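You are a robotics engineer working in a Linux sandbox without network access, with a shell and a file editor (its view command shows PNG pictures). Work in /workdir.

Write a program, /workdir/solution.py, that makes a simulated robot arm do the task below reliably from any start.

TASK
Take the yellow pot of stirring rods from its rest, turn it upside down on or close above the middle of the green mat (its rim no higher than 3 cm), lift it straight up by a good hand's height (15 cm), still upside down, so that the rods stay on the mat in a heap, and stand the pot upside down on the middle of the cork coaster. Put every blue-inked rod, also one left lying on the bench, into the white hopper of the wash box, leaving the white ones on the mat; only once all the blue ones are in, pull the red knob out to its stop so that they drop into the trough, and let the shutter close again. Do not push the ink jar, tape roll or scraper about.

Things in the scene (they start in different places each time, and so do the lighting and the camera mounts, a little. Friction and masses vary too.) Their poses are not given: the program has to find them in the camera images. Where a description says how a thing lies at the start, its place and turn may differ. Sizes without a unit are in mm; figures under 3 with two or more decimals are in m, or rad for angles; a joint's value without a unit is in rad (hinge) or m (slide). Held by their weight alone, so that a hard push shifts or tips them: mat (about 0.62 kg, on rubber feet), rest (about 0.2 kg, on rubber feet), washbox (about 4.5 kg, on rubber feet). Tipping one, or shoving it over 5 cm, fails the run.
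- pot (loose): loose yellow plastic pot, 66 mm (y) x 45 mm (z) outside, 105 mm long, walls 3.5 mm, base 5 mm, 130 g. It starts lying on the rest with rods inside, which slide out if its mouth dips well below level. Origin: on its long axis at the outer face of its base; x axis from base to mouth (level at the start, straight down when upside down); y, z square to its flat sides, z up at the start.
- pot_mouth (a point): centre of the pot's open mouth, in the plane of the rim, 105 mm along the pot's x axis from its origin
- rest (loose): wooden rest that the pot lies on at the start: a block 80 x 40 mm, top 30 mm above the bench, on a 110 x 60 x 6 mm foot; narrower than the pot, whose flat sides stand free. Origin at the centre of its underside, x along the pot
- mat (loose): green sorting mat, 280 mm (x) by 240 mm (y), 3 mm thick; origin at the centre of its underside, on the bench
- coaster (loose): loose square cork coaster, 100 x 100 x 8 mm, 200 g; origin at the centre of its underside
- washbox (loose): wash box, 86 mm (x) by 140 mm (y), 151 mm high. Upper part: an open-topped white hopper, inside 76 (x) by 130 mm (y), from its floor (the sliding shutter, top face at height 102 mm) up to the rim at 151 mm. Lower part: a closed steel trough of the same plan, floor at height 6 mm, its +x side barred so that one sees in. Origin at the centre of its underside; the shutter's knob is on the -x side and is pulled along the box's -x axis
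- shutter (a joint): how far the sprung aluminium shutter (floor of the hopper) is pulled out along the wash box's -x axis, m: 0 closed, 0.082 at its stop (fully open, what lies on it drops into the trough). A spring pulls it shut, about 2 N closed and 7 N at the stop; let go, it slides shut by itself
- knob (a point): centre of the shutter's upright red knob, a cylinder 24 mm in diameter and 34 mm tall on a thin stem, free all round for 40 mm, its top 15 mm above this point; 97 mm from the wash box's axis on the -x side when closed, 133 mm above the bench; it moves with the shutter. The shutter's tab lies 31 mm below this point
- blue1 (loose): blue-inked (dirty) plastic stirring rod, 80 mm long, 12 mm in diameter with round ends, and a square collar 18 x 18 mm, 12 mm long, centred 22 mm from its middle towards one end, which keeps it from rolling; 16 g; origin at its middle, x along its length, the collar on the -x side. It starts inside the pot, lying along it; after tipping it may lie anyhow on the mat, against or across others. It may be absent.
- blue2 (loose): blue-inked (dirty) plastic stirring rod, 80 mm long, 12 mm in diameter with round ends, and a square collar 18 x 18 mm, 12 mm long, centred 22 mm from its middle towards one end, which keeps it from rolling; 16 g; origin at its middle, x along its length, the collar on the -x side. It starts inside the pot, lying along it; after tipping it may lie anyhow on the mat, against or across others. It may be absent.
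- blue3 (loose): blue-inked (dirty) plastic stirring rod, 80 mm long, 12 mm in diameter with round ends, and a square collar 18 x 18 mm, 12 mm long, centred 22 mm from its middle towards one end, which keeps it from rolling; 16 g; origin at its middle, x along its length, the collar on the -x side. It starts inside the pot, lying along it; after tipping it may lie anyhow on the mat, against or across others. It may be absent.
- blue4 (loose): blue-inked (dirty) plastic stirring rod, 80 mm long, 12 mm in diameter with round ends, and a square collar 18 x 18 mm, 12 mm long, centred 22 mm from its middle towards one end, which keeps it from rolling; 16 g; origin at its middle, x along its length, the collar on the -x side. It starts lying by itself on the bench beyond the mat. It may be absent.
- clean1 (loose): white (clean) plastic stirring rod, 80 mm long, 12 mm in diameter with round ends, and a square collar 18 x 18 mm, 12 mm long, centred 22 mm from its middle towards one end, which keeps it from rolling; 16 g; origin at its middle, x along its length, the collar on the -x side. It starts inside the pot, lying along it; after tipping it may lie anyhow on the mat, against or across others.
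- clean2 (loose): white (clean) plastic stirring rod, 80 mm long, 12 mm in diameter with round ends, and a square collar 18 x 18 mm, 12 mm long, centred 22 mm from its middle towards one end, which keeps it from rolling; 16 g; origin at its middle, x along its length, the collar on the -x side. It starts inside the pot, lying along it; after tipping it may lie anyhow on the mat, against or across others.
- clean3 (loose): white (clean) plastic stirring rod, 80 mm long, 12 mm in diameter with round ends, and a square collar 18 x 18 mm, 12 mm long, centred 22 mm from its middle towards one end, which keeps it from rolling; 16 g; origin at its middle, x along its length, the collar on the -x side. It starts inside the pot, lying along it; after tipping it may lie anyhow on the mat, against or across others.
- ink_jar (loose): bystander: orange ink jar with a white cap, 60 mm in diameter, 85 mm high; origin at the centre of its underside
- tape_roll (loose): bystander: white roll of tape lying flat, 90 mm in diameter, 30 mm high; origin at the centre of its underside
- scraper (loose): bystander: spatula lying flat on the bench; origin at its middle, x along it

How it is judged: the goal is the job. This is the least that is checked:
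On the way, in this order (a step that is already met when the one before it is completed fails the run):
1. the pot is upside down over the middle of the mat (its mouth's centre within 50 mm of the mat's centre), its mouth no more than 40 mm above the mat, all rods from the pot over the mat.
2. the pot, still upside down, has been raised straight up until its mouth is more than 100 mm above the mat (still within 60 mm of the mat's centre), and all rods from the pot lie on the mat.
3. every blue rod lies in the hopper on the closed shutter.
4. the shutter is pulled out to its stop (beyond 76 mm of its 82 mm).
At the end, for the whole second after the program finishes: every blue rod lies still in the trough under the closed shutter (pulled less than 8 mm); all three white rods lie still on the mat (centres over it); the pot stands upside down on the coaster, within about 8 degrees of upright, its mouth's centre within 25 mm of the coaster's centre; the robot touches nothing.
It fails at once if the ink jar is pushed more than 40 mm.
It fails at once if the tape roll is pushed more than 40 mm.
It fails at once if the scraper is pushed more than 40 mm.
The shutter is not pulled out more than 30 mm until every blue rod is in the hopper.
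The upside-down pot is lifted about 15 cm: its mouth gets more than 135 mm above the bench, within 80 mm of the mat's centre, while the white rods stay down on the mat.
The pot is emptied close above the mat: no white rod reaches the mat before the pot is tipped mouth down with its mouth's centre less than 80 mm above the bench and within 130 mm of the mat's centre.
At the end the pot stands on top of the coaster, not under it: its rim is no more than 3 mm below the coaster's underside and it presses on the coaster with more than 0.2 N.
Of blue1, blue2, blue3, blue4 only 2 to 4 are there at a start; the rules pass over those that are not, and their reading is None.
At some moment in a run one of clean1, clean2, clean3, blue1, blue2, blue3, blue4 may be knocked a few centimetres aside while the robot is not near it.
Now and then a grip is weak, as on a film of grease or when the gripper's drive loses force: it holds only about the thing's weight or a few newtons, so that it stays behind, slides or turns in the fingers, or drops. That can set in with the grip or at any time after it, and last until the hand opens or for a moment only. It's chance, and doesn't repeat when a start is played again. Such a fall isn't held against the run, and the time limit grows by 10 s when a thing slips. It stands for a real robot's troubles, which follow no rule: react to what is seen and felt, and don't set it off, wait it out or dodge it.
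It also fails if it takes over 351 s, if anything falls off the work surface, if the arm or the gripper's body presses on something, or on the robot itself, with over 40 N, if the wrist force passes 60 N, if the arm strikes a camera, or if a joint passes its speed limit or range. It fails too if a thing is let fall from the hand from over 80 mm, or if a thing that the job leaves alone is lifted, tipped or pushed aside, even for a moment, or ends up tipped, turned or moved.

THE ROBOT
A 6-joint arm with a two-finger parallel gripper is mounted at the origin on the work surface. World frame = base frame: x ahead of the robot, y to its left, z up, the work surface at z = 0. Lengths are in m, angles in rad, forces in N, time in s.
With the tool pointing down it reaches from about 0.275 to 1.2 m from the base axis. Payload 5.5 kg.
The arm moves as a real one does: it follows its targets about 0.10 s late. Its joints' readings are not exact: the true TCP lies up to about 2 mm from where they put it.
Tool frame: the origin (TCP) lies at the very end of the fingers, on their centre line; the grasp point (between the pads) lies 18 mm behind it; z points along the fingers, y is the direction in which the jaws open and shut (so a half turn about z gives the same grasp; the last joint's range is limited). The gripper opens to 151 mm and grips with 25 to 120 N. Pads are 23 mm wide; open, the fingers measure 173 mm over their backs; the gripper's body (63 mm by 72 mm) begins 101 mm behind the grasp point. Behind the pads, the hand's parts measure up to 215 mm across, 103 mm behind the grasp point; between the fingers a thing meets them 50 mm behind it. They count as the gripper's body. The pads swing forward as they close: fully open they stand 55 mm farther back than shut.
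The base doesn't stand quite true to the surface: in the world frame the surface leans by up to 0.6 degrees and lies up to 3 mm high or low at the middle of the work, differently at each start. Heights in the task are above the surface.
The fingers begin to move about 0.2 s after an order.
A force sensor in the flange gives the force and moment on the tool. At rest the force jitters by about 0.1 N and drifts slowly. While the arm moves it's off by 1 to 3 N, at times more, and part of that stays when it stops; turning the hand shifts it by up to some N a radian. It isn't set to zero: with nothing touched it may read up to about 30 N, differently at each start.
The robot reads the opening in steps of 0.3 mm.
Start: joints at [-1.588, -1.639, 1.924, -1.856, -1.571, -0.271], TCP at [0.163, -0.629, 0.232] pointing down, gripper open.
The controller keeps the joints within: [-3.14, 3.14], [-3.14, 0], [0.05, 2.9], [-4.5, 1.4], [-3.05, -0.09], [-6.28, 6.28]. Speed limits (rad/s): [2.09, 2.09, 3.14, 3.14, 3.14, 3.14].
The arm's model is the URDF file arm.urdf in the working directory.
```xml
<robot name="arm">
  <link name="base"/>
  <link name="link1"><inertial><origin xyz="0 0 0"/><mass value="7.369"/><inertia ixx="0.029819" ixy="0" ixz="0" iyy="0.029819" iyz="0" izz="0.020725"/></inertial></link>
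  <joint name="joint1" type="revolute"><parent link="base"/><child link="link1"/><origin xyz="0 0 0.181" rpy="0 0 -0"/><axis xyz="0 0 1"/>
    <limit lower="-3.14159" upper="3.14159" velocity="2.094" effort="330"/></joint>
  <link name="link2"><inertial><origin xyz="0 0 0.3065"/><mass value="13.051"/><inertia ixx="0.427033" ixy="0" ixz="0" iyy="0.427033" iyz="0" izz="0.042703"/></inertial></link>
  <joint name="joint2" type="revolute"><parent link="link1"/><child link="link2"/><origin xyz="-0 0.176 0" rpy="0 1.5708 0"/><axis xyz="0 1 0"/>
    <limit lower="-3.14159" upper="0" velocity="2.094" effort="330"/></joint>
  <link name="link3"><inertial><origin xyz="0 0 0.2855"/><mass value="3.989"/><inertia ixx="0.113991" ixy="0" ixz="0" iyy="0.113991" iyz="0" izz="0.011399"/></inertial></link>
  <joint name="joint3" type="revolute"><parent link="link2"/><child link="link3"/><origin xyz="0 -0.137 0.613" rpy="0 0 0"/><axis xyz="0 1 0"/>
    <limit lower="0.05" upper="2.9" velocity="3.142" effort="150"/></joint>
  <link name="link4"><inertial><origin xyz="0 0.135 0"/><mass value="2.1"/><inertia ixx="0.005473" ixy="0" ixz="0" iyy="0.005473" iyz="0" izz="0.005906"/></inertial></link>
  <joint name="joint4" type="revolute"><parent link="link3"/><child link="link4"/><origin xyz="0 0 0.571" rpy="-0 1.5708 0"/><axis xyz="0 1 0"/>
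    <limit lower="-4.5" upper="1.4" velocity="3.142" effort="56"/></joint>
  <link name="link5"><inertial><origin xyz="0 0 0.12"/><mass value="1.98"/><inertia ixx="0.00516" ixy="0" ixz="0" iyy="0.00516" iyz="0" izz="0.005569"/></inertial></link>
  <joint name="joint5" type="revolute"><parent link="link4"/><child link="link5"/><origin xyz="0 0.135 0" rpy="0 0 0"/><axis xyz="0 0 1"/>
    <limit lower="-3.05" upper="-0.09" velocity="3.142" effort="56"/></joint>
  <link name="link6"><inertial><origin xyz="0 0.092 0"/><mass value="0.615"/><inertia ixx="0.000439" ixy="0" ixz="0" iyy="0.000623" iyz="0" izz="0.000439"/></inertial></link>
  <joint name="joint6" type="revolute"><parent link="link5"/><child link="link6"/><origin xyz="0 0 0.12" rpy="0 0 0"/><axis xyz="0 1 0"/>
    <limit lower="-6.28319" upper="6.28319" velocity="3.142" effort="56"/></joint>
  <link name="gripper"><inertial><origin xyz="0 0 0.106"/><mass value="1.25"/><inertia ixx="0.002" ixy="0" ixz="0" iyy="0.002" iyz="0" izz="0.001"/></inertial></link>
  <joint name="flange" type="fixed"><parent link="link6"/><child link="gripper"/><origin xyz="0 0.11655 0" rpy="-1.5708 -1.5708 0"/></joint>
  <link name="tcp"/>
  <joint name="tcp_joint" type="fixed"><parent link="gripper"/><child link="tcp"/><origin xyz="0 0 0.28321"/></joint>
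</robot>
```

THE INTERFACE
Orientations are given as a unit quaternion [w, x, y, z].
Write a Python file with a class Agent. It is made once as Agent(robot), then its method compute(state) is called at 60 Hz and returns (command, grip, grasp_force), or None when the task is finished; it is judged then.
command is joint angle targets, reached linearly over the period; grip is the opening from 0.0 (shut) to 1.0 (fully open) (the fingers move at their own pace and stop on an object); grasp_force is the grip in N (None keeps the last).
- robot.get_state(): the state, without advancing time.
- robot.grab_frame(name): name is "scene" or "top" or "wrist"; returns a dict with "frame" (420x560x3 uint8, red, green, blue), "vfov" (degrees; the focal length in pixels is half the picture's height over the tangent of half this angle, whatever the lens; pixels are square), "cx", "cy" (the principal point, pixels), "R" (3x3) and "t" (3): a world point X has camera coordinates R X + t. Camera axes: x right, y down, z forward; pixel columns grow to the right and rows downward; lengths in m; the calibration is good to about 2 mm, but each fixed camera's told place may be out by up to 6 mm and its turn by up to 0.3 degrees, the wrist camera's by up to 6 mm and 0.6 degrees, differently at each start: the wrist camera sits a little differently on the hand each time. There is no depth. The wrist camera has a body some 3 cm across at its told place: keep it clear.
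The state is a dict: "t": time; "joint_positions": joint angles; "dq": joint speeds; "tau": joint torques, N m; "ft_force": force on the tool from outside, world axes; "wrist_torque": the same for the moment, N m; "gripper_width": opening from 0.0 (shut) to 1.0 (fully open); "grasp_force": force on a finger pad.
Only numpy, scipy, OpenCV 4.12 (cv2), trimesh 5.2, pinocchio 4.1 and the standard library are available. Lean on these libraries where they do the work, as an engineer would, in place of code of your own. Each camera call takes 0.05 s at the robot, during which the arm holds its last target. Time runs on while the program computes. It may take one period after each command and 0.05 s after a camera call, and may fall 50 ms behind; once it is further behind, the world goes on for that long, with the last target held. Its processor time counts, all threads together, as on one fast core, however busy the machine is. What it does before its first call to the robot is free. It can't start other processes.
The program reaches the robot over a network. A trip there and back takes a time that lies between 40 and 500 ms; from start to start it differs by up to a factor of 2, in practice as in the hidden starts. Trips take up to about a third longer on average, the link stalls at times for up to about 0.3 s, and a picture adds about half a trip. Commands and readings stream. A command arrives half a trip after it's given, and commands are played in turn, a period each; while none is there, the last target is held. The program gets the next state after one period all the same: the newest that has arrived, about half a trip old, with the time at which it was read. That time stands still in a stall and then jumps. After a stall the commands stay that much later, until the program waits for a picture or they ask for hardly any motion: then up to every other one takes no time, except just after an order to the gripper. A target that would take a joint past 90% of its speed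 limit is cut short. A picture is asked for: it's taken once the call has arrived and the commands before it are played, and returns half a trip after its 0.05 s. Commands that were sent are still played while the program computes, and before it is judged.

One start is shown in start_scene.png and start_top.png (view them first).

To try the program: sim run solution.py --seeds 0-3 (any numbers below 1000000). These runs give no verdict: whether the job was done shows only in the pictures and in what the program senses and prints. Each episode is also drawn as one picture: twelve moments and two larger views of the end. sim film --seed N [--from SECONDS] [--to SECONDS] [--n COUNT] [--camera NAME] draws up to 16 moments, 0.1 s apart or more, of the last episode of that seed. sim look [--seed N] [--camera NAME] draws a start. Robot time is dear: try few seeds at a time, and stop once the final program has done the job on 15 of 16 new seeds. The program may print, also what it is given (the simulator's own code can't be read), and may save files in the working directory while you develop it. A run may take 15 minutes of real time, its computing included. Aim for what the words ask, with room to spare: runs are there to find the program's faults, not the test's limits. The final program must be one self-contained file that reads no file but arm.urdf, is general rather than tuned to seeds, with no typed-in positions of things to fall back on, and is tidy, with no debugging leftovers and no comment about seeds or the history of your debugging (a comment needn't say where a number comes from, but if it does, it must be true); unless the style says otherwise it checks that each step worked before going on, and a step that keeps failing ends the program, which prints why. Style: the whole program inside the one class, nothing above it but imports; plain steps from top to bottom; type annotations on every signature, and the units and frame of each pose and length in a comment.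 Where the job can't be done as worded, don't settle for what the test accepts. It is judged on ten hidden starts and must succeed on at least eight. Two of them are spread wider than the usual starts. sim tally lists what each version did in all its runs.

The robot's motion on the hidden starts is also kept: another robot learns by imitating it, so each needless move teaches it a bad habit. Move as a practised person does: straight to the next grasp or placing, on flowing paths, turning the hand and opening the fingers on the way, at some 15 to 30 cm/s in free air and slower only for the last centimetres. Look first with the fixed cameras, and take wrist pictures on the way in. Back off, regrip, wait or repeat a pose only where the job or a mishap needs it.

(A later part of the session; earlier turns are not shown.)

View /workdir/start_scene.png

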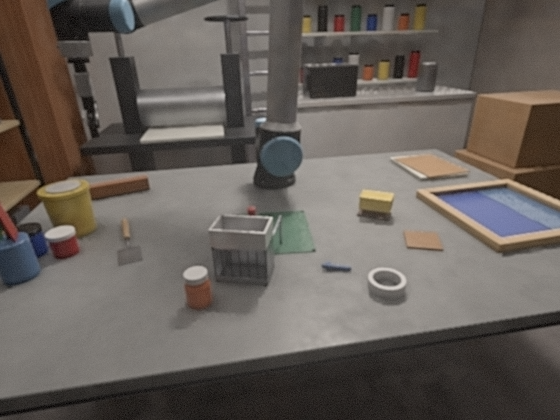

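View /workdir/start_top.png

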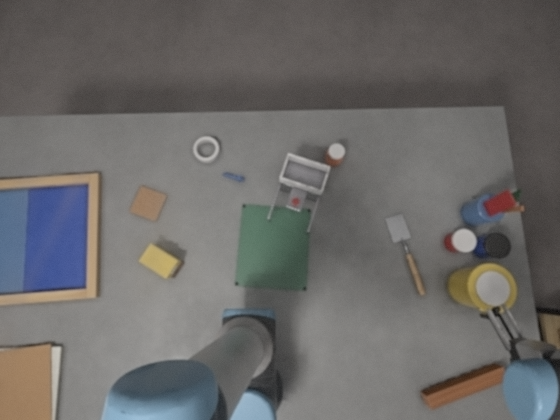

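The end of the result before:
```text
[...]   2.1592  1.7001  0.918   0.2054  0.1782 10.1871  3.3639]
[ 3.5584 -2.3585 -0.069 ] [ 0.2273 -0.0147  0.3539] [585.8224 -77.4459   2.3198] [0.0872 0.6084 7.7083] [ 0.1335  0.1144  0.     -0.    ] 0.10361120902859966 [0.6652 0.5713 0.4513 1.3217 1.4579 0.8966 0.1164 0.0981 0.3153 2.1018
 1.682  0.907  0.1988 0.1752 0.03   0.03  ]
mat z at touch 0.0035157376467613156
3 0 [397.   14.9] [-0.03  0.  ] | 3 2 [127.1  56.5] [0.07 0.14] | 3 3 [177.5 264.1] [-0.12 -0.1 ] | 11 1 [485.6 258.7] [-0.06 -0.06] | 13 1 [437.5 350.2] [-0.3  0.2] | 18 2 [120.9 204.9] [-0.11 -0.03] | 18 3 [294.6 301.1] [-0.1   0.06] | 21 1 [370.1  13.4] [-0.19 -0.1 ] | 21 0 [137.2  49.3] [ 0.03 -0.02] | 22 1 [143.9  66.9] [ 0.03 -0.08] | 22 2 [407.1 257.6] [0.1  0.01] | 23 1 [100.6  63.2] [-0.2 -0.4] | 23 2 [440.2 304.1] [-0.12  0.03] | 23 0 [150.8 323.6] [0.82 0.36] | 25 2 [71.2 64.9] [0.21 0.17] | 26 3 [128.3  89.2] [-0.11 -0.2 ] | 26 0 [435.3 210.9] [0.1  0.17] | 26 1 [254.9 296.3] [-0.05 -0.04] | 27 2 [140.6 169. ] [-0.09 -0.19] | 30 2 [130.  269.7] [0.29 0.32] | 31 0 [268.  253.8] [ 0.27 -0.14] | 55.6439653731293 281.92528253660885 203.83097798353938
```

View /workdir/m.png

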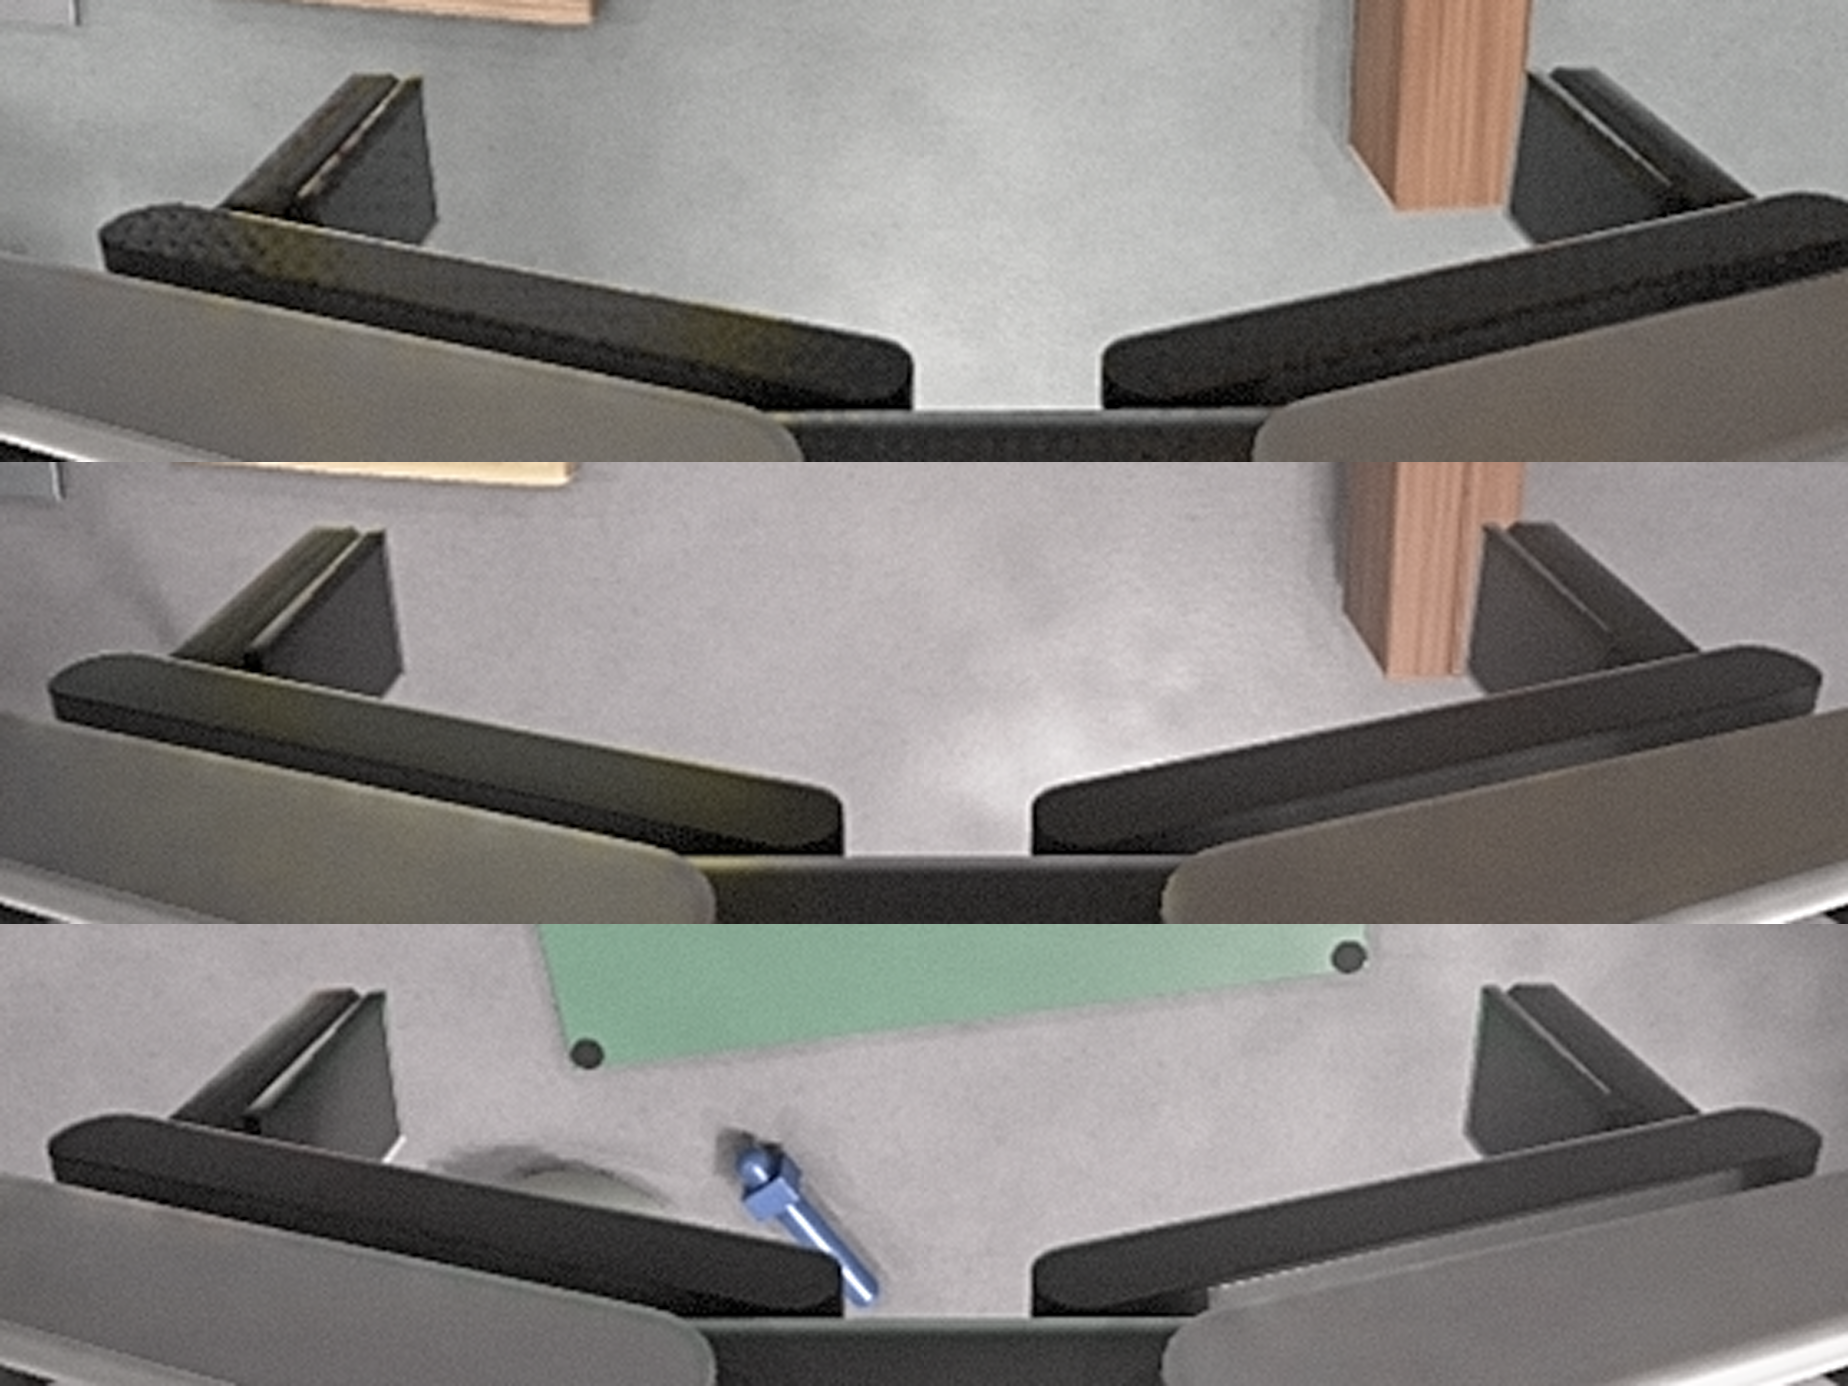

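```bash
cd /workdir; cat > dev/fing.py <<'E'
from ba import *
M=np.linalg.inv(fk(F[3]['q']))@cam(F[3])@se3(x); print(M); np.save('data/M1.npy',M)
f=F[3]; fo=210/np.tan(np.radians(f['vfov']/2))
def bp(uv,ax,val):
    d=M[:3,:3]@np.r_[(np.array(uv)-[f['cx'],f['cy']])/fo,1]; return (M[:3,3]+d*(val/1e3-M[ax,3])/d[ax])*1e3
def edge(fr,a,b):
    g=fr['frame'].mean(2).astype(np.float32); a,b=np.array(a,float),np.array(b,float); t=(b-a)/np.linalg.norm(b-a); n=np.array([-t[1],t[0]])
    P=np.linspace(a,b,15); o=np.arange(-3,3.01,.25); G=P[:,None]+o[None,:,None]*n
    v=cv2.remap(cv2.GaussianBlur(g,(0,0),.7),G[...,0].astype('f'),G[...,1].astype('f'),cv2.INTER_CUBIC); d=abs(v[:,4:]-v[:,:-4]); k=o[2:-2][d.argmax(1)]
    c=np.polyfit(np.linspace(0,1,15),k,1); return a+n*c[1],b+n*c.sum()
E_={'padL':((116.5,250),(120.5,286),2,-55),'padR':((448.5,248),(444.5,284),2,-55),
'tipL':((98,245),(106,245),2,-55),'tipR':((460,243.5),(468,243.5),2,-55),
'outL':((90,249),(58,277),0,10),'outR':((474,247),(508,276),0,10),
'linkL':((130,299),(235,321),0,12),'linkR':((330,321),(435,298),0,12),
'endL':((255,333),(255,341),2,-112),'endR':((312,333),(312,341),2,-112),'body':((260,344),(307,344),2,-119)}
for k,(a,b,ax,v) in E_.items():
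    for fr in (F[1],F[3]):
        p,q=edge(fr,a,b); print(k,p.round(1),q.round(1),bp(p,ax,v).round(2),bp(q,ax,v).round(2))
for X in (8,10,12,14,16):
    print(X,[bp(p,0,X).round(1) for p in ((14.5,293),(255,333),(552,291),(312,333))], 'w106',bp((120.5,253),0,X).round(1),bp((446,251),0,X).round(1))
sheet([cv2.resize(F[i]['frame'][195:365,a:a+280],None,fx=3.3,fy=3.3,interpolation=cv2.INTER_CUBIC) for i,a in ((4,10),(4,280),(24,140),(29,140),(21,140),(23,140))],2)
E
python dev/fing.py
```

View /workdir/m.png

```text
21
[ 3.4801 -2.3501 -1.0743] [ 0.2333 -0.0057  0.3433] [585.8483 -77.443    2.3621] [0.1111 0.6219 7.7156] [0.1335 0.1144 0.0079 0.0006] 0.09194728027983956 [ 0.6781  0.5671  1.8975  1.3216  1.4803  0.9125  0.1197  0.0969  0.3225
  2.1592  1.7001  0.918   0.2054  0.1782 10.1871  3.3639]
[ 3.5584 -2.3585 -0.069 ] [ 0.2273 -0.0147  0.3539] [585.8224 -77.4459   2.3198] [0.0872 0.6084 7.7083] [ 0.1335  0.1144  0.     -0.    ] 0.10361120902859966 [0.6652 0.5713 0.4513 1.3217 1.4579 0.8966 0.1164 0.0981 0.3153 2.1018
 1.682  0.907  0.1988 0.1752 0.03   0.03  ]
mat z at touch 0.0035157376467613156
[[-0.0068 -0.9544 -0.2985  0.0827]
 [ 1.     -0.0072  0.0004 -0.0002]
 [-0.0026 -0.2985  0.9544 -0.2224]
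 [ 0.      0.      0.      1.    ]]
padL [116.5 250. ] [121.7 285.9] [  8.77 -75.81 -55.  ] [ -9.58 -75.78 -55.  ]
padL [115.5 250.1] [120.5 286. ] [  8.72 -76.27 -55.  ] [ -9.65 -76.36 -55.  ]
padR [449.4 248.1] [444.4 284. ] [  8.51  76.31 -55.  ] [ -9.83  76.12 -55.  ]
padR [448.5 248. ] [444.  283.9] [  8.56  75.9  -55.  ] [ -9.81  75.93 -55.  ]
tipL [ 98.  244.9] [106.  244.6] [ 11.38 -83.89 -55.  ] [ 11.46 -80.25 -55.  ]
tipL [ 98.  244.8] [106.  244.2] [ 11.42 -83.89 -55.  ] [ 11.68 -80.21 -55.  ]
tipR [460.  242.9] [468. 243.] [ 11.05  80.84 -55.  ] [ 10.95  84.5  -55.  ]
tipR [460.  242.7] [468.  242.8] [ 11.13  80.83 -55.  ] [ 11.07  84.48 -55.  ]
outL [ 89.7 248.7] [ 58.2 277.2] [ 10.   -87.34 -56.12] [ 10.   -87.12 -83.34]
outL [ 90.7 249.7] [ 57.7 276.6] [ 10.   -86.4  -57.29] [ 10.   -87.58 -82.85]
outR [474.3 246.6] [508.3 275.7] [ 10.    86.62 -56.91] [ 10.    86.74 -84.78]
outR [474.3 246.6] [508.2 275.7] [ 10.    86.64 -56.89] [ 10.    86.71 -84.82]
linkL [129.7 300.5] [235.  320.9] [  12.    -51.57 -104.2 ] [  12.    -14.79 -116.51]
linkL [129.7 300.5] [235.1 320.6] [  12.    -51.57 -104.2 ] [  12.    -14.78 -116.36]
linkR [329.9 320.7] [435.2 299. ] [  12.     14.32 -116.75] [  12.     51.06 -104.67]
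linkR [329.9 320.6] [435.2 299.1] [  12.     14.32 -116.74] [  12.     51.04 -104.72]
endL [255.2 333. ] [255.3 341. ] [   4.42   -9.08 -112.  ] [   1.38   -9.13 -112.  ]
endL [255.2 333. ] [255. 341.] [   4.42   -9.08 -112.  ] [   1.38   -9.21 -112.  ]
endR [312.3 333. ] [312.1 341. ] [   4.26    9.4  -112.  ] [   1.22    9.39 -112.  ]
endR [312.3 333. ] [312. 341.] [   4.26    9.41 -112.  ] [   1.22    9.34 -112.  ]
body [260. 344.] [307. 344.] [   5.44   -7.15 -119.  ] [   5.32    7.23 -119.  ]
body [260.  343.9] [307. 344.] [   5.48   -7.15 -119.  ] [   5.33    7.23 -119.  ]
8 [array([  8. , -99.1, -91.7]), array([   8. ,   -8.7, -117.1]), array([  8. ,  98.6, -93.1]), array([   8. ,    8.8, -117.3])] w106 [  8.  -73.5 -56.6] [  8.  74. -57.]
10 [array([ 10. , -96.5, -95.2]), array([  10. ,   -8.5, -119.9]), array([ 10. ,  95.9, -96.5]), array([  10. ,    8.6, -120.1])] w106 [ 10.  -71.5 -61.1] [ 10.   72.  -61.5]
12 [array([ 12. , -93.8, -98.7]), array([  12. ,   -8.3, -122.7]), array([  12. ,   93.3, -100. ]), array([  12. ,    8.4, -122.9])] w106 [ 12.  -69.5 -65.5] [ 12.   70.  -65.9]
14 [array([  14. ,  -91.2, -102.2]), array([  14. ,   -8. , -125.5]), array([  14. ,   90.6, -103.5]), array([  14. ,    8.1, -125.7])] w106 [ 14.  -67.6 -70. ] [ 14.   68.  -70.3]
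16 [array([  16. ,  -88.5, -105.7]), array([  16. ,   -7.8, -128.3]), array([  16. ,   88. , -106.9]), array([  16. ,    7.9, -128.5])] w106 [ 16.  -65.6 -74.4] [ 16.   66.1 -74.8]
```

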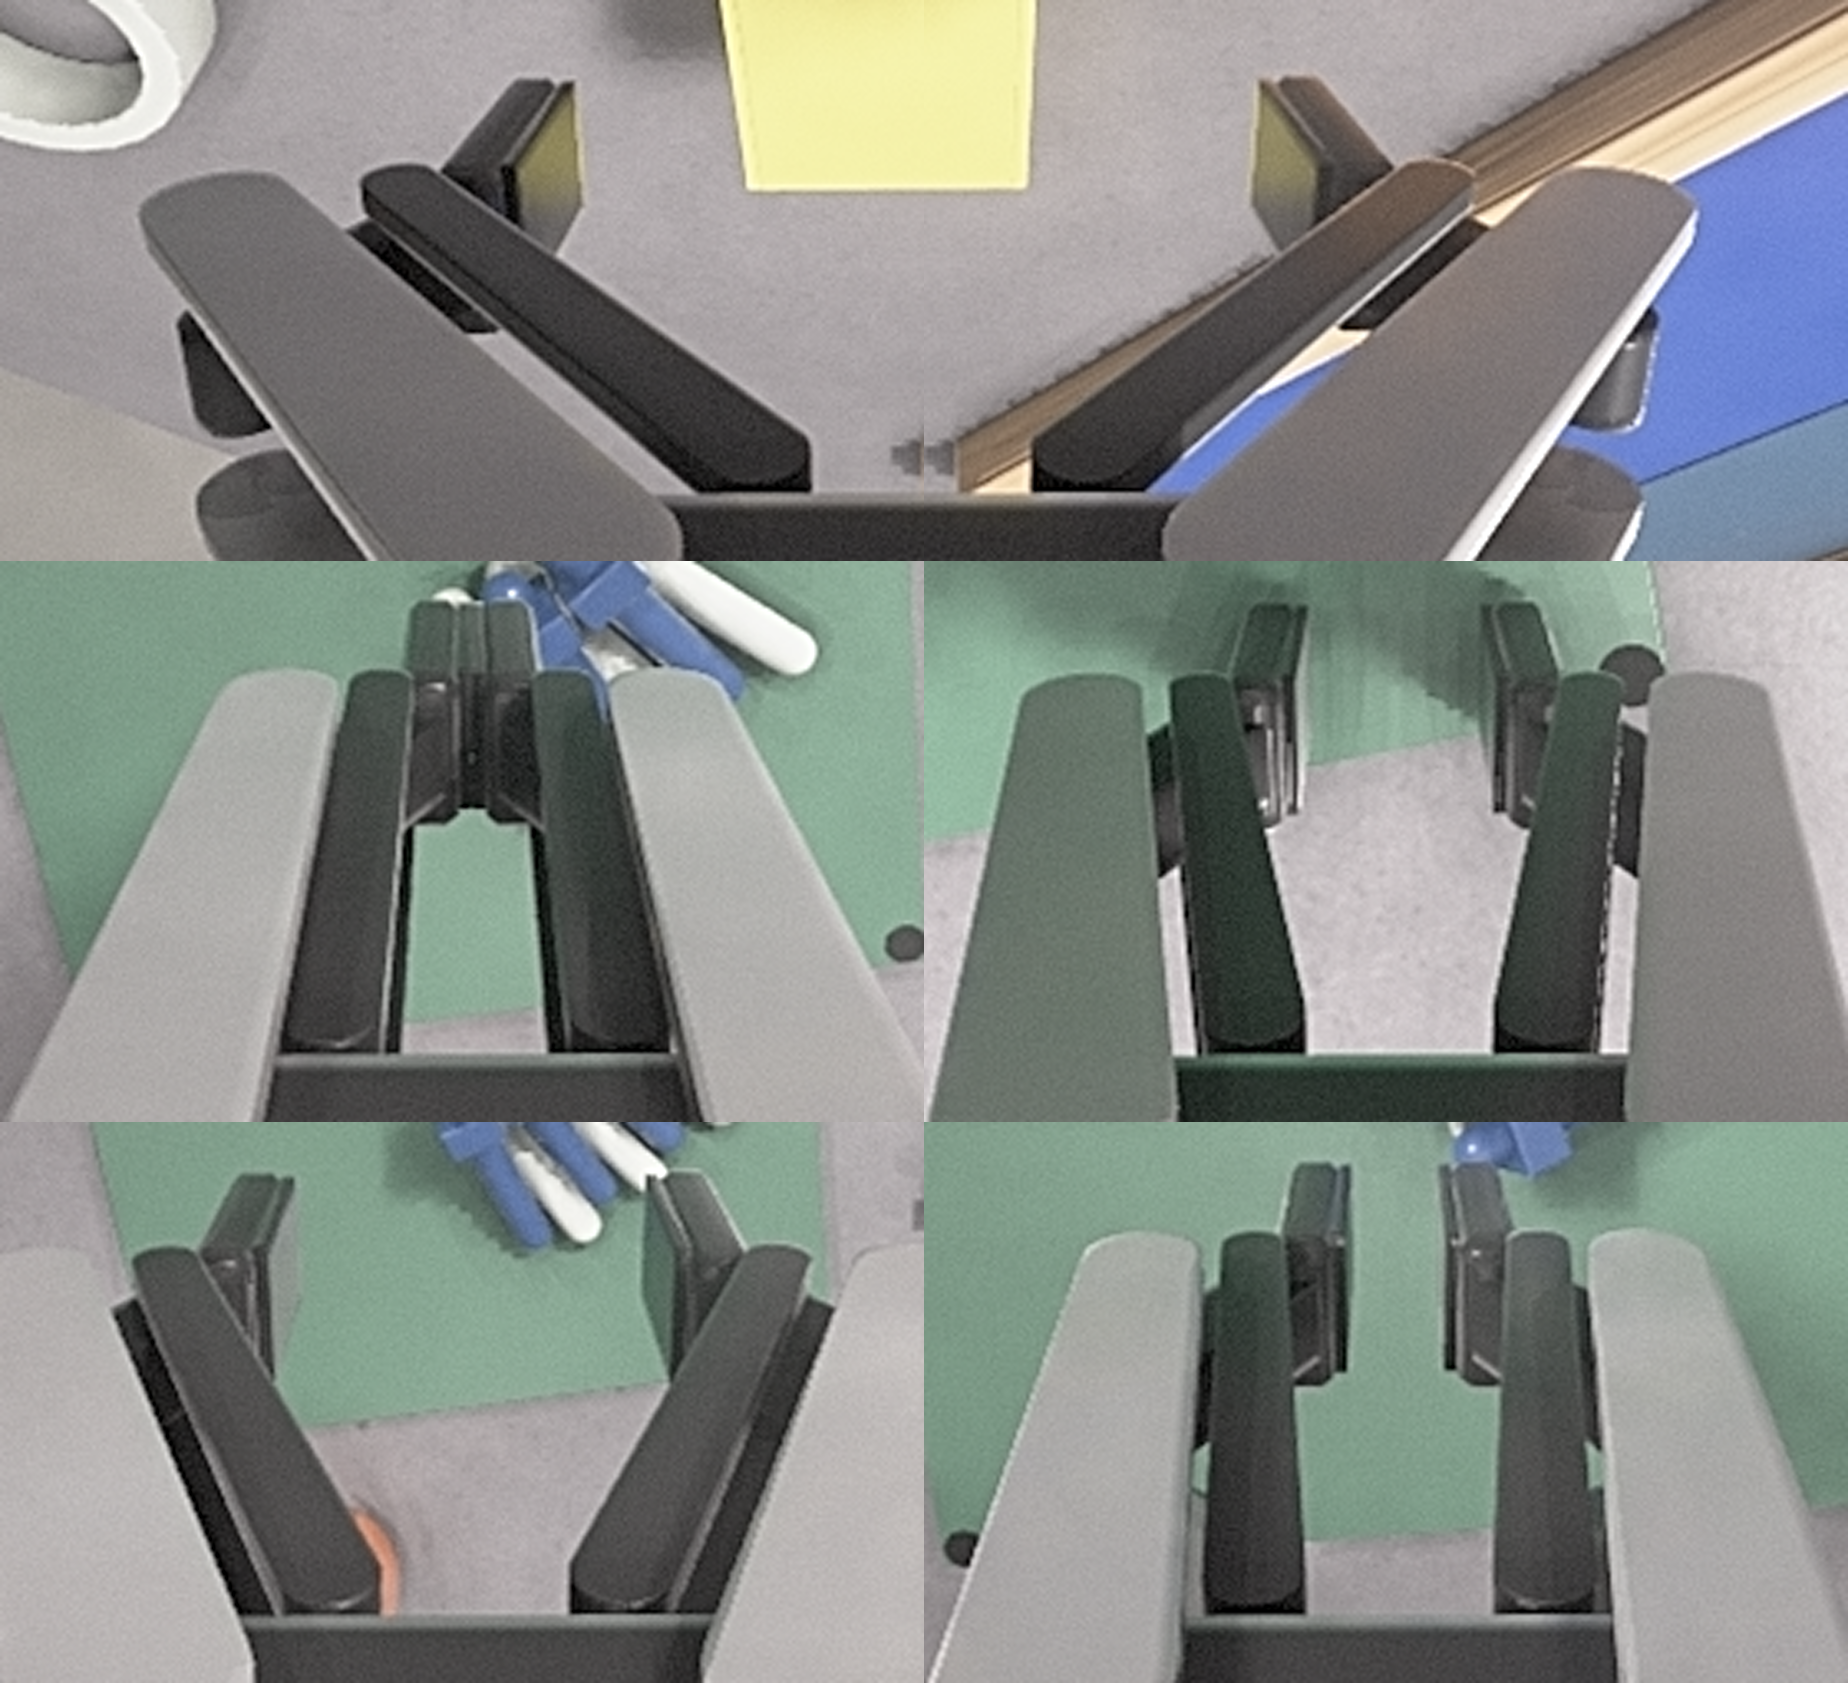

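```bash
cd /workdir; cat >> dev/fing.py <<'E'
print(bp((283,344),0,15),bp((255.1,333),2,-122),bp((255.1,341),2,-122),bp((312.2,333),2,-122))
E
python dev/fing.py | tail -1
cat > dev/p_head.py <<'E'
from collections.abc import Callable, Generator, Sequence
from functools import partial
from types import SimpleNamespace
from typing import Any

import cv2
import numpy as np
import pinocchio as pin
from scipy.optimize import least_squares


class Agent:
    """Empties the pot on the mat, stands it on the coaster and sends the blue rods to the trough.

    Lengths are in m, angles in rad, forces in N, times in s, and places in the world frame,
    unless a comment says otherwise.
    A hand pose is [x, y, z, yaw, lean]: the TCP, the level direction square to the jaws that
    points away from the wrist camera, and how far the fingers lean from straight down towards it.
    A placement is a 4x4 matrix from a thing's own frame to the world frame.
    A view is a picture with its camera's placement and lens.
    """

    Step = Generator[None, None, Any]  # yields once per control period

    RATE = 60  # commands per s
    JOINT_SPEED = np.array([1.6, 1.6, 2.3, 2.3, 2.3, 2.3])  # rad/s, about 3/4 of the limits
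    JOINT_LOW = np.array([-3.0, -3.0, 0.3, -4.3, -2.85, -6.0])  # rad, inside the joints' ranges
    JOINT_HIGH = np.array([3.0, -0.15, 2.72, 1.2, -0.29, 6.0])
    UP = np.array([0.0, 0.0, 1.0])

    FULL_OPENING = 0.151  # m between the pads
    LINK = 0.0795  # m, the links on which the fingers swing
    PAD_CENTRE = 0.018  # m from the fingertips back to the grasp point
    # Outline edges of one fully open finger as the wrist camera sees it: m, tool frame.
    FINGER_EDGES = np.array([
        [[8.6, 76.0, -55.0], [-9.6, 76.0, -55.0]],
        [[11.2, 84.2, -55.0], [11.2, 80.5, -55.0]],
        [[10.0, 86.8, -82.0], [10.0, 86.8, -59.0]],
        [[12.0, 14.5, -116.6], [12.0, 51.3, -104.45]],
        [[11.5, 8.4, -122.0], [8.8, 8.4, -122.0]],
        [[15.0, 0.0, -131.9], [15.0, 6.0, -131.9]],
    ]) / 1000

    # Hue and its tolerance, degrees.
    YELLOW, GREEN, CORK, BLUE = (52, 14), (146, 30), (28, 9), (222, 18)
    RED, ORANGE = (0, 9), (18, 8)

    # Boxes as [lowest corner, highest corner]: m, each in its thing's own frame.
    POT = np.array([[0.0, -0.033, -0.0225], [0.105, 0.033, 0.0225]])
    MAT = np.array([[-0.14, -0.12, 0.003], [0.14, 0.12, 0.003]])
    COASTER = np.array([[-0.05, -0.05, 0.0], [0.05, 0.05, 0.008]])
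    REST = np.array([[-0.055, -0.03, 0.0], [0.055, 0.03, 0.03]])
    HOPPER = np.array([[-0.043, -0.07, 0.0], [0.043, 0.07, 0.151]])
    RAILS = np.array([[-0.165, -0.072, 0.0], [-0.043, 0.072, 0.106]])
    KNOB = np.array([-0.097, 0.0, 0.133])  # m, wash box frame, shutter closed

E
cat > dev/p_geo.py <<'E'
    # ------------------------------------------------------------------ geometry

    @staticmethod
    def placement(place: Sequence[float], turn: Sequence[float] = (0, 0, 0)) -> np.ndarray:
        """The placement with its origin at `place` (m), turned by the rotation vector `turn`."""
        matrix = np.eye(4)
        matrix[:3, :3] = pin.exp3(np.array(turn, float))
        matrix[:3, 3] = place
        return matrix

    @staticmethod
    def apply(placement: np.ndarray, points: np.ndarray) -> np.ndarray:
        """Points (m) given in a placement's own frame, in its parent frame."""
        return points @ placement[:3, :3].T + placement[:3, 3]

    @staticmethod
    def heading(yaw: float) -> np.ndarray:
        """The level unit vector at `yaw`."""
        return np.array([np.cos(yaw), np.sin(yaw), 0.0])

    @staticmethod
    def yaw_of(direction: np.ndarray) -> float:
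        """The yaw of a direction."""
        return float(np.arctan2(direction[1], direction[0]))

    @staticmethod
    def nearest_angle(angle: Any, near: float, period: float = 2 * np.pi) -> Any:
        """`angle` plus the number of periods that brings it nearest to `near`."""
        return near + (angle - near + period / 2) % period - period / 2

    @staticmethod
    def corners(box: np.ndarray) -> np.ndarray:
        """The eight corners of a box."""
        return np.stack(np.meshgrid(*box.T), -1).reshape(-1, 3)

    @staticmethod
    def circle(radius: float, height: float, count: int = 16) -> np.ndarray:
        """Points on a level circle round the z axis (m)."""
        angles = np.arange(count) * 2 * np.pi / count
        return np.c_[radius * np.cos(angles), radius * np.sin(angles), np.full(count, height)]

    @staticmethod
    def box_distance(points: np.ndarray, box: np.ndarray) -> np.ndarray:
        """Distance (m) of points from a box in the same frame, negative inside it."""
        out = np.maximum(box[0] - points, points - box[1])
        return np.linalg.norm(np.maximum(out, 0), axis=-1) + np.minimum(out.max(-1), 0)

    def bench_height(self, place: np.ndarray) -> Any:
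        """World z (m) of the bench under one or more places."""
        return place[..., :2] @ self.bench[:2] + self.bench[2]

    def on_bench(self, x: float, y: float, yaw: float = 0.0) -> np.ndarray:
        """The placement of a thing that stands on the bench at x, y (m)."""
        return self.placement([x, y, self.bench_height(np.array([x, y]))], [0, 0, yaw])

    def hand_placement(self, pose: np.ndarray) -> np.ndarray:
        """The tool frame's placement at a hand pose."""
        ahead, lean = self.heading(pose[3]), pose[4]
        matrix = np.eye(4)
        matrix[:3, 0] = -np.cos(lean) * ahead - np.sin(lean) * self.UP
        matrix[:3, 1] = [-ahead[1], ahead[0], 0.0]
        matrix[:3, 2] = np.sin(lean) * ahead - np.cos(lean) * self.UP
        matrix[:3, 3] = pose[:3]
        return matrix

    def hand_pose(self, point: np.ndarray, place: np.ndarray, yaw: float, lean: float) -> np.ndarray:
        """The hand pose that puts `point` (m, tool frame) at `place` (m, world frame)."""
        pose = np.array([0.0, 0.0, 0.0, yaw, lean])
        pose[:3] = place - self.apply(self.hand_placement(pose), point)
        return pose

    def shifted(self, pose: np.ndarray, up: float = 0.0, back: float = 0.0) -> np.ndarray:
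        """A hand pose raised by `up` and drawn back along the fingers by `back` (m)."""
        return pose + np.r_[up * self.UP - back * self.hand_placement(pose)[:3, 2], 0.0, 0.0]

    def setback(self, opening: float) -> float:
        """How far (m) the fingertips stand behind the TCP at an opening (m)."""
        return self.LINK - np.sqrt(self.LINK ** 2 - opening ** 2 / 4)

    def tool_at(self, joints: np.ndarray) -> np.ndarray:
        """The tool frame's placement at some joint angles."""
        pin.framesForwardKinematics(self.model, self.data, joints)
        return self.data.oMf[self.tcp].homogeneous

    def solve(self, pose: np.ndarray, joints: np.ndarray) -> np.ndarray | None:
        """The joint angles near `joints` that give a hand pose; None if they are out of range."""
        goal = pin.SE3(self.hand_placement(pose))
        for _ in range(40):
            error = pin.log6(pin.SE3(self.tool_at(joints)).actInv(goal)).vector
            if np.abs(error).max() < 1e-5:
                inside = np.all((self.JOINT_LOW < joints) & (joints < self.JOINT_HIGH))
                return joints if inside else None
            step = np.linalg.solve(
                pin.computeFrameJacobian(self.model, self.data, joints, self.tcp), error)
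            joints = joints + step * min(1.0, 0.4 / np.abs(step).max())
        return None

E
cat > dev/p_vis.py <<'E'
    # ------------------------------------------------------------------ pictures

    def look(self, camera: str) -> SimpleNamespace:
        """Take a view, with the camera's told placement corrected as far as is known."""
        shot = self.robot.grab_frame(camera)
        told = np.eye(4)
        told[:3, :3], told[:3, 3] = shot["R"].T, -shot["R"].T @ shot["t"]
        rgb = shot["frame"].astype(np.float32)
        return SimpleNamespace(
            rgb=rgb, hsv=cv2.cvtColor(cv2.GaussianBlur(rgb, (0, 0), 0.7), cv2.COLOR_RGB2HSV),
            camera=told @ self.camera_error[camera], centre=np.array([shot["cx"], shot["cy"]]),
            focal=len(rgb) / 2 / np.tan(np.radians(shot["vfov"]) / 2))

    @staticmethod
    def project(view: SimpleNamespace, points: np.ndarray) -> np.ndarray:
        """The pixels at which world points (m) appear."""
        seen = (points - view.camera[:3, 3]) @ view.camera[:3, :3]
        return view.focal * seen[..., :2] / np.maximum(seen[..., 2:], 0.01) + view.centre

    def unproject(self, view: SimpleNamespace, pixels: np.ndarray, height: float) -> np.ndarray:
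        """The world points (m) seen at some pixels, if they lie `height` (m) above the bench."""
        rays = np.c_[(pixels - view.centre) / view.focal, np.ones(len(pixels))]
        rays, eye = rays @ view.camera[:3, :3].T, view.camera[:3, 3]
        drop = self.bench_height(eye) + height - eye[2]
        return eye + rays * (drop / (rays[:, 2] - rays[:, :2] @ self.bench[:2]))[:, None]

    @staticmethod
    def sample(image: np.ndarray, pixels: np.ndarray, outside: float = 0.0) -> np.ndarray:
        """An image's values at an array of pixels with at least two axes before the last."""
        grid = pixels.reshape(len(pixels), -1, 2).astype(np.float32)
        values = cv2.remap(image, grid, None, cv2.INTER_LINEAR, borderValue=outside)
        return values.reshape(pixels.shape[:-1])

    @staticmethod
    def tint(view: SimpleNamespace, colour: tuple[int, int]) -> np.ndarray:
        """An image of how saturated (0 to 1) each pixel is, zero where its hue is another."""
        hue, saturation, value = cv2.split(view.hsv)
        off = np.abs((hue - colour[0] + 180) % 360 - 180)
        return np.clip(3 - 2 * off / colour[1], 0, 1) * saturation * value / (value + 12)

    def patches(self, view: SimpleNamespace, colour: tuple[int, int], least: float,
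                height: float) -> list[SimpleNamespace]:
        """Patches with at least some tint, as rectangles `height` (m) above the bench."""
        mask = (self.tint(view, colour) > least).astype(np.uint8)
        found = []
        for contour in cv2.findContours(mask, cv2.RETR_EXTERNAL, cv2.CHAIN_APPROX_NONE)[0]:
            if len(contour) >= 6:
                points = self.unproject(view, contour[:, 0], height)[:, :2].astype(np.float32)
                place, size, degrees = cv2.minAreaRect(points)
                found.append(SimpleNamespace(
                    place=np.array(place), size=np.sort(size)[::-1], area=cv2.contourArea(points),
                    yaw=np.radians(degrees + (90 if size[0] < size[1] else 0))))
        return found

    def best_patch(self, view: SimpleNamespace, colour: tuple[int, int], least: float,
                   height: float, size: Sequence[float], name: str) -> SimpleNamespace:
        """The patch most like a filled rectangle of some length and width (m)."""
        patches = self.patches(view, colour, least, height)
        misfits = [np.abs(patch.size / size - 1).sum() + abs(patch.area / np.prod(size) - 1)
                   for patch in patches]
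        self.require(min(misfits, default=np.inf) < 1.2, f"the {name} is not to be seen")
        return patches[int(np.argmin(misfits))]

    def fit(self, view: SimpleNamespace, image: np.ndarray, points: np.ndarray, guess: np.ndarray,
            spread: Sequence[float], reach: int, edges: np.ndarray | None = None,
            ) -> tuple[np.ndarray, float]:
        """Fit a rigid model to the edges of something that is bright in `image`.

        `points` (m) are in the model's frame, `guess` is its placement, and `spread` is how far
        it may be out along and about its own axes (m, rad). `edges` are pairs of point numbers,
        clockwise round the bright side; without them the model's outline is used. Edges are
        sought within `reach` pixels. Returns the placement and the share of the edges found.
        """
        def placed(shift: np.ndarray) -> np.ndarray:
            return guess @ self.placement(*(shift * spread).reshape(2, 3))

        def errors(shift: np.ndarray) -> np.ndarray:
            apart = self.project(view, self.apply(placed(shift), marks)) - found
            return (apart * outward).sum(1)

        def costs(shift: np.ndarray) -> np.ndarray:
            off = errors(shift)
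            return np.r_[off / np.hypot(off, 0.15 * span + 0.2), 0.5 * shift]

        shift, share = np.zeros(6), 0.0
        for span in (reach, reach // 2 + 1, reach // 4 + 2, 2):
            pixels = self.project(view, self.apply(placed(shift), points))
            hull = cv2.convexHull(pixels.astype(np.float32), returnPoints=False)[:, 0]
            pairs = np.c_[hull, np.roll(hull, -1)] if edges is None else edges
            along = pixels[pairs[:, 1]] - pixels[pairs[:, 0]]
            lengths = np.linalg.norm(along, axis=1) + 1e-9
            counts = np.clip(lengths // 3, 2, 14).astype(int)
            marks = np.vstack([np.linspace(*points[pair], 2 * count + 1)[1::2]
                               for pair, count in zip(pairs, counts)])
            outward = np.repeat(along[:, ::-1] * [1, -1] / lengths[:, None], counts, axis=0)
            start = self.project(view, self.apply(placed(shift), marks))
            steps = np.arange(-span - 1, span + 1.1, 0.25)
            lines = self.sample(image, start[:, None] + steps[:, None] * outward[:, None], np.nan)
            falls = np.nan_to_num(lines[:, :-8] - lines[:, 8:])
            found = start + steps[4:-4][falls.argmax(1), None] * outward
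            clear = falls.max(1) > max(0.3 * np.percentile(falls.max(1), 75), 0.02)
            marks, found, outward = marks[clear], found[clear], outward[clear]
            shift = least_squares(costs, shift, method="lm", ftol=1e-3).x
            share = np.sum(np.abs(errors(shift)) < 1.0) / len(clear)
        return placed(shift), share

    def calibrate_wrist_camera(self) -> None:
        """Find how the wrist camera sits on the hand from where it sees the open fingers."""
        view, tool = self.look("wrist"), self.hand_placement(self.pose)
        edges = np.vstack([self.FINGER_EDGES, self.FINGER_EDGES[:, ::-1] * [1, -1, 1]])
        points = self.apply(np.linalg.inv(view.camera) @ tool, edges.reshape(-1, 3))
        darkness = 1 - np.minimum(view.hsv[..., 2], 150) / 150
        pairs = np.arange(len(points)).reshape(-1, 2)
        shifts = [self.placement([x, y, 0]) for x in (-0.004, 0, 0.004) for y in (-0.003, 0.003)]
        fits = [self.fit(view, darkness, points, view.camera @ shift, [0.005] * 3 + [0.008] * 3,
                         12, pairs) for shift in shifts]
        seen, share = fits[int(np.argmax([share for _, share in fits]))]
        self.require(share > 0.6, "the wrist camera does not see the fingers")
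        self.camera_error["wrist"] = np.linalg.inv(seen) @ view.camera

E
cat > dev/t1.py <<'E'
from k import *
import time
src=open('dev/p_head.py').read()+open('dev/p_geo.py').read()+open('dev/p_vis.py').read()
exec(src)
S,F=load(glob.glob('data/p1*')[0]); D=pickle.load(open(glob.glob('data/p0*')[0],'rb'))
class R:
    def grab_frame(s,n): return s.f
a=Agent(); a.robot=R(); a.bench=np.zeros(3); a.require=lambda c,m: c or print('FAIL',m)
o=a.fit
def fit(*k,**kw):
    t=time.time(); r=o(*k,**kw); print('share',round(r[1],2),round(time.time()-t,3)); return r
a.fit=fit
for f,p in ((D['wrist'],F[1]['p']),(F[3],F[3]['p']),(F[26],F[26]['p']),(F[27],F[27]['p']),(F[1],F[1]['p'])):
    a.camera_error={k:np.eye(4) for k in('wrist','top')}; a.robot.f=f; a.pose=p; a.calibrate_wrist_camera(); E=a.camera_error['wrist']; print(E[:3,3]*1e3,np.degrees(pin.log3(E[:3,:3])))
def V(i): a.robot.f=F[i]; return a.look(F[i]['name'])
v=V(2); p=a.best_patch(v,a.GREEN,.13,0,(.28,.24),'mat'); print(p)
M,_=a.fit(v,a.tint(v,a.GREEN),a.corners(a.MAT),a.on_bench(*p.place,p.yaw),[.01,.01,1e-4,1e-4,1e-4,.05],4); print(M)
v=V(3); M,_=a.fit(v,a.tint(v,a.GREEN),a.corners(a.MAT),M,[.01,.01,.004,.01,.01,.03],24); print(M)
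v=V(2); p=a.best_patch(v,a.YELLOW,.2,.06,(.12,.073),'pot'); print(p)
yaw=a.nearest_angle(p.yaw,0,np.pi); G=a.on_bench(*p.place,yaw)@a.placement([-.0525,0,.0525])
G,_=a.fit(v,a.tint(v,a.YELLOW),a.corners(a.POT),G,[.01,.01,1e-4,1e-4,1e-4,.1],4); print(G)
v=V(4);G,_=a.fit(v,a.tint(v,a.YELLOW),a.corners(a.POT),G,[.01,.01,.004,.01,.01,.05],24); print(G)
H=np.linalg.inv(a.hand_placement(F[7]['p']))@G
for i in (7,9,11,16):
    v=V(i); T=a.hand_placement(F[i]['p']); G,_=a.fit(v,a.tint(v,a.YELLOW),a.corners(a.POT),T@H,[.01,.005,.01,.01,.2,.01],24); H=np.linalg.inv(T)@G
    print(i,'pitch',np.degrees(np.arcsin(-G[2,0])),'lip',a.apply(G,np.array([[.105,0,-.0225],[.105,0,.0225]])),'grasp in pot',a.apply(np.linalg.inv(H),np.array([0,0,-.025])))
E
python dev/t1.py
```

```text
[  15.       -0.1203 -131.8685] [  11.5053   -8.2971 -122.    ] [   8.7424   -8.3713 -122.    ] [  11.3611    8.5018 -122.    ]
share 0.1 0.031
share 0.55 0.019
share 0.12 0.015
share 0.55 0.019
share 0.11 0.019
share 0.44 0.025
FAIL the wrist camera does not see the fingers
[-5.7079 -8.4213 -6.076 ] [-0.7965  1.307  -0.3596]
share 0.19 0.028
share 0.44 0.022
share 0.19 0.026
share 0.45 0.019
share 0.14 0.022
share 0.48 0.023
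FAIL the wrist camera does not see the fingers
[ 2.8854 -9.069  -3.4333] [-1.9035 -0.8502  1.2051]
share 0.45 0.014
share 0.46 0.009
share 0.14 0.01
share 0.46 0.01
share 0.18 0.02
share 0.44 0.023
FAIL the wrist camera does not see the fingers
[ 3.7331 -1.1286 11.8539] [-0.8688 -0.1609  0.2441]
share 0.14 0.019
share 0.46 0.017
share 0.12 0.014
share 0.46 0.01
share 0.1 0.009
share 0.47 0.017
FAIL the wrist camera does not see the fingers
[ 3.8922 -8.0078 -2.19  ] [-1.6604 -1.2763  1.3872]
share 0.09 0.021
share 0.43 0.012
share 0.12 0.022
share 0.61 0.022
share 0.14 0.023
share 0.62 0.019
[  3.9707  -9.9564 -11.8328] [-1.1599 -0.1366  0.1745]
namespace(place=array([ 0.5805, -0.0673]), size=array([0.2758, 0.2366]), area=0.06284293591424707, yaw=np.float64(0.13137541769404693))
share 0.91 0.016
[[ 0.9895 -0.1448  0.      0.5805]
 [ 0.1448  0.9895  0.     -0.0678]
 [-0.     -0.      1.     -0.    ]
 [ 0.      0.      0.      1.    ]]
share 0.91 0.016
[[ 0.9908 -0.1353  0.0057  0.5863]
 [ 0.1354  0.9905 -0.0254 -0.0784]
 [-0.0023  0.026   0.9997  0.0109]
 [ 0.      0.      0.      1.    ]]
namespace(place=array([0.504 , 0.3001]), size=array([0.1311, 0.0829]), area=0.009865512717479596, yaw=np.float64(0.7846866999122336))
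share 0.51 0.013
[[ 0.7158 -0.6983 -0.      0.4655]
 [ 0.6983  0.7158  0.      0.256 ]
 [ 0.     -0.      1.      0.0525]
 [ 0.      0.      0.      1.    ]]
share 0.94 0.016
[[ 0.702  -0.7121  0.004   0.4606]
 [ 0.7121  0.702   0.0096  0.2447]
 [-0.0097 -0.0039  0.9999  0.073 ]
 [ 0.      0.      0.      1.    ]]
share 0.29 0.027
7 pitch 10.124640211212862 lip [[0.5187 0.3065 0.0556]
 [0.5243 0.3122 0.0999]] grasp in pot [ 0.081   0.006  -0.0268]
share 0.36 0.015
9 pitch 9.978336178842364 lip [[ 0.5148 -0.1306  0.0377]
 [ 0.5207 -0.1255  0.082 ]] grasp in pot [ 0.0807  0.0057 -0.0259]
share 0.29 0.017
11 pitch 81.83982003407644 lip [[ 0.5852 -0.074   0.0546]
 [ 0.6192 -0.0453  0.0482]] grasp in pot [ 0.0741  0.0075 -0.0257]
share 0.31 0.016
16 pitch 80.85303647305727 lip [[0.3752 0.3572 0.0504]
 [0.4091 0.386  0.0432]] grasp in pot [ 0.0746  0.0078 -0.0236]
```

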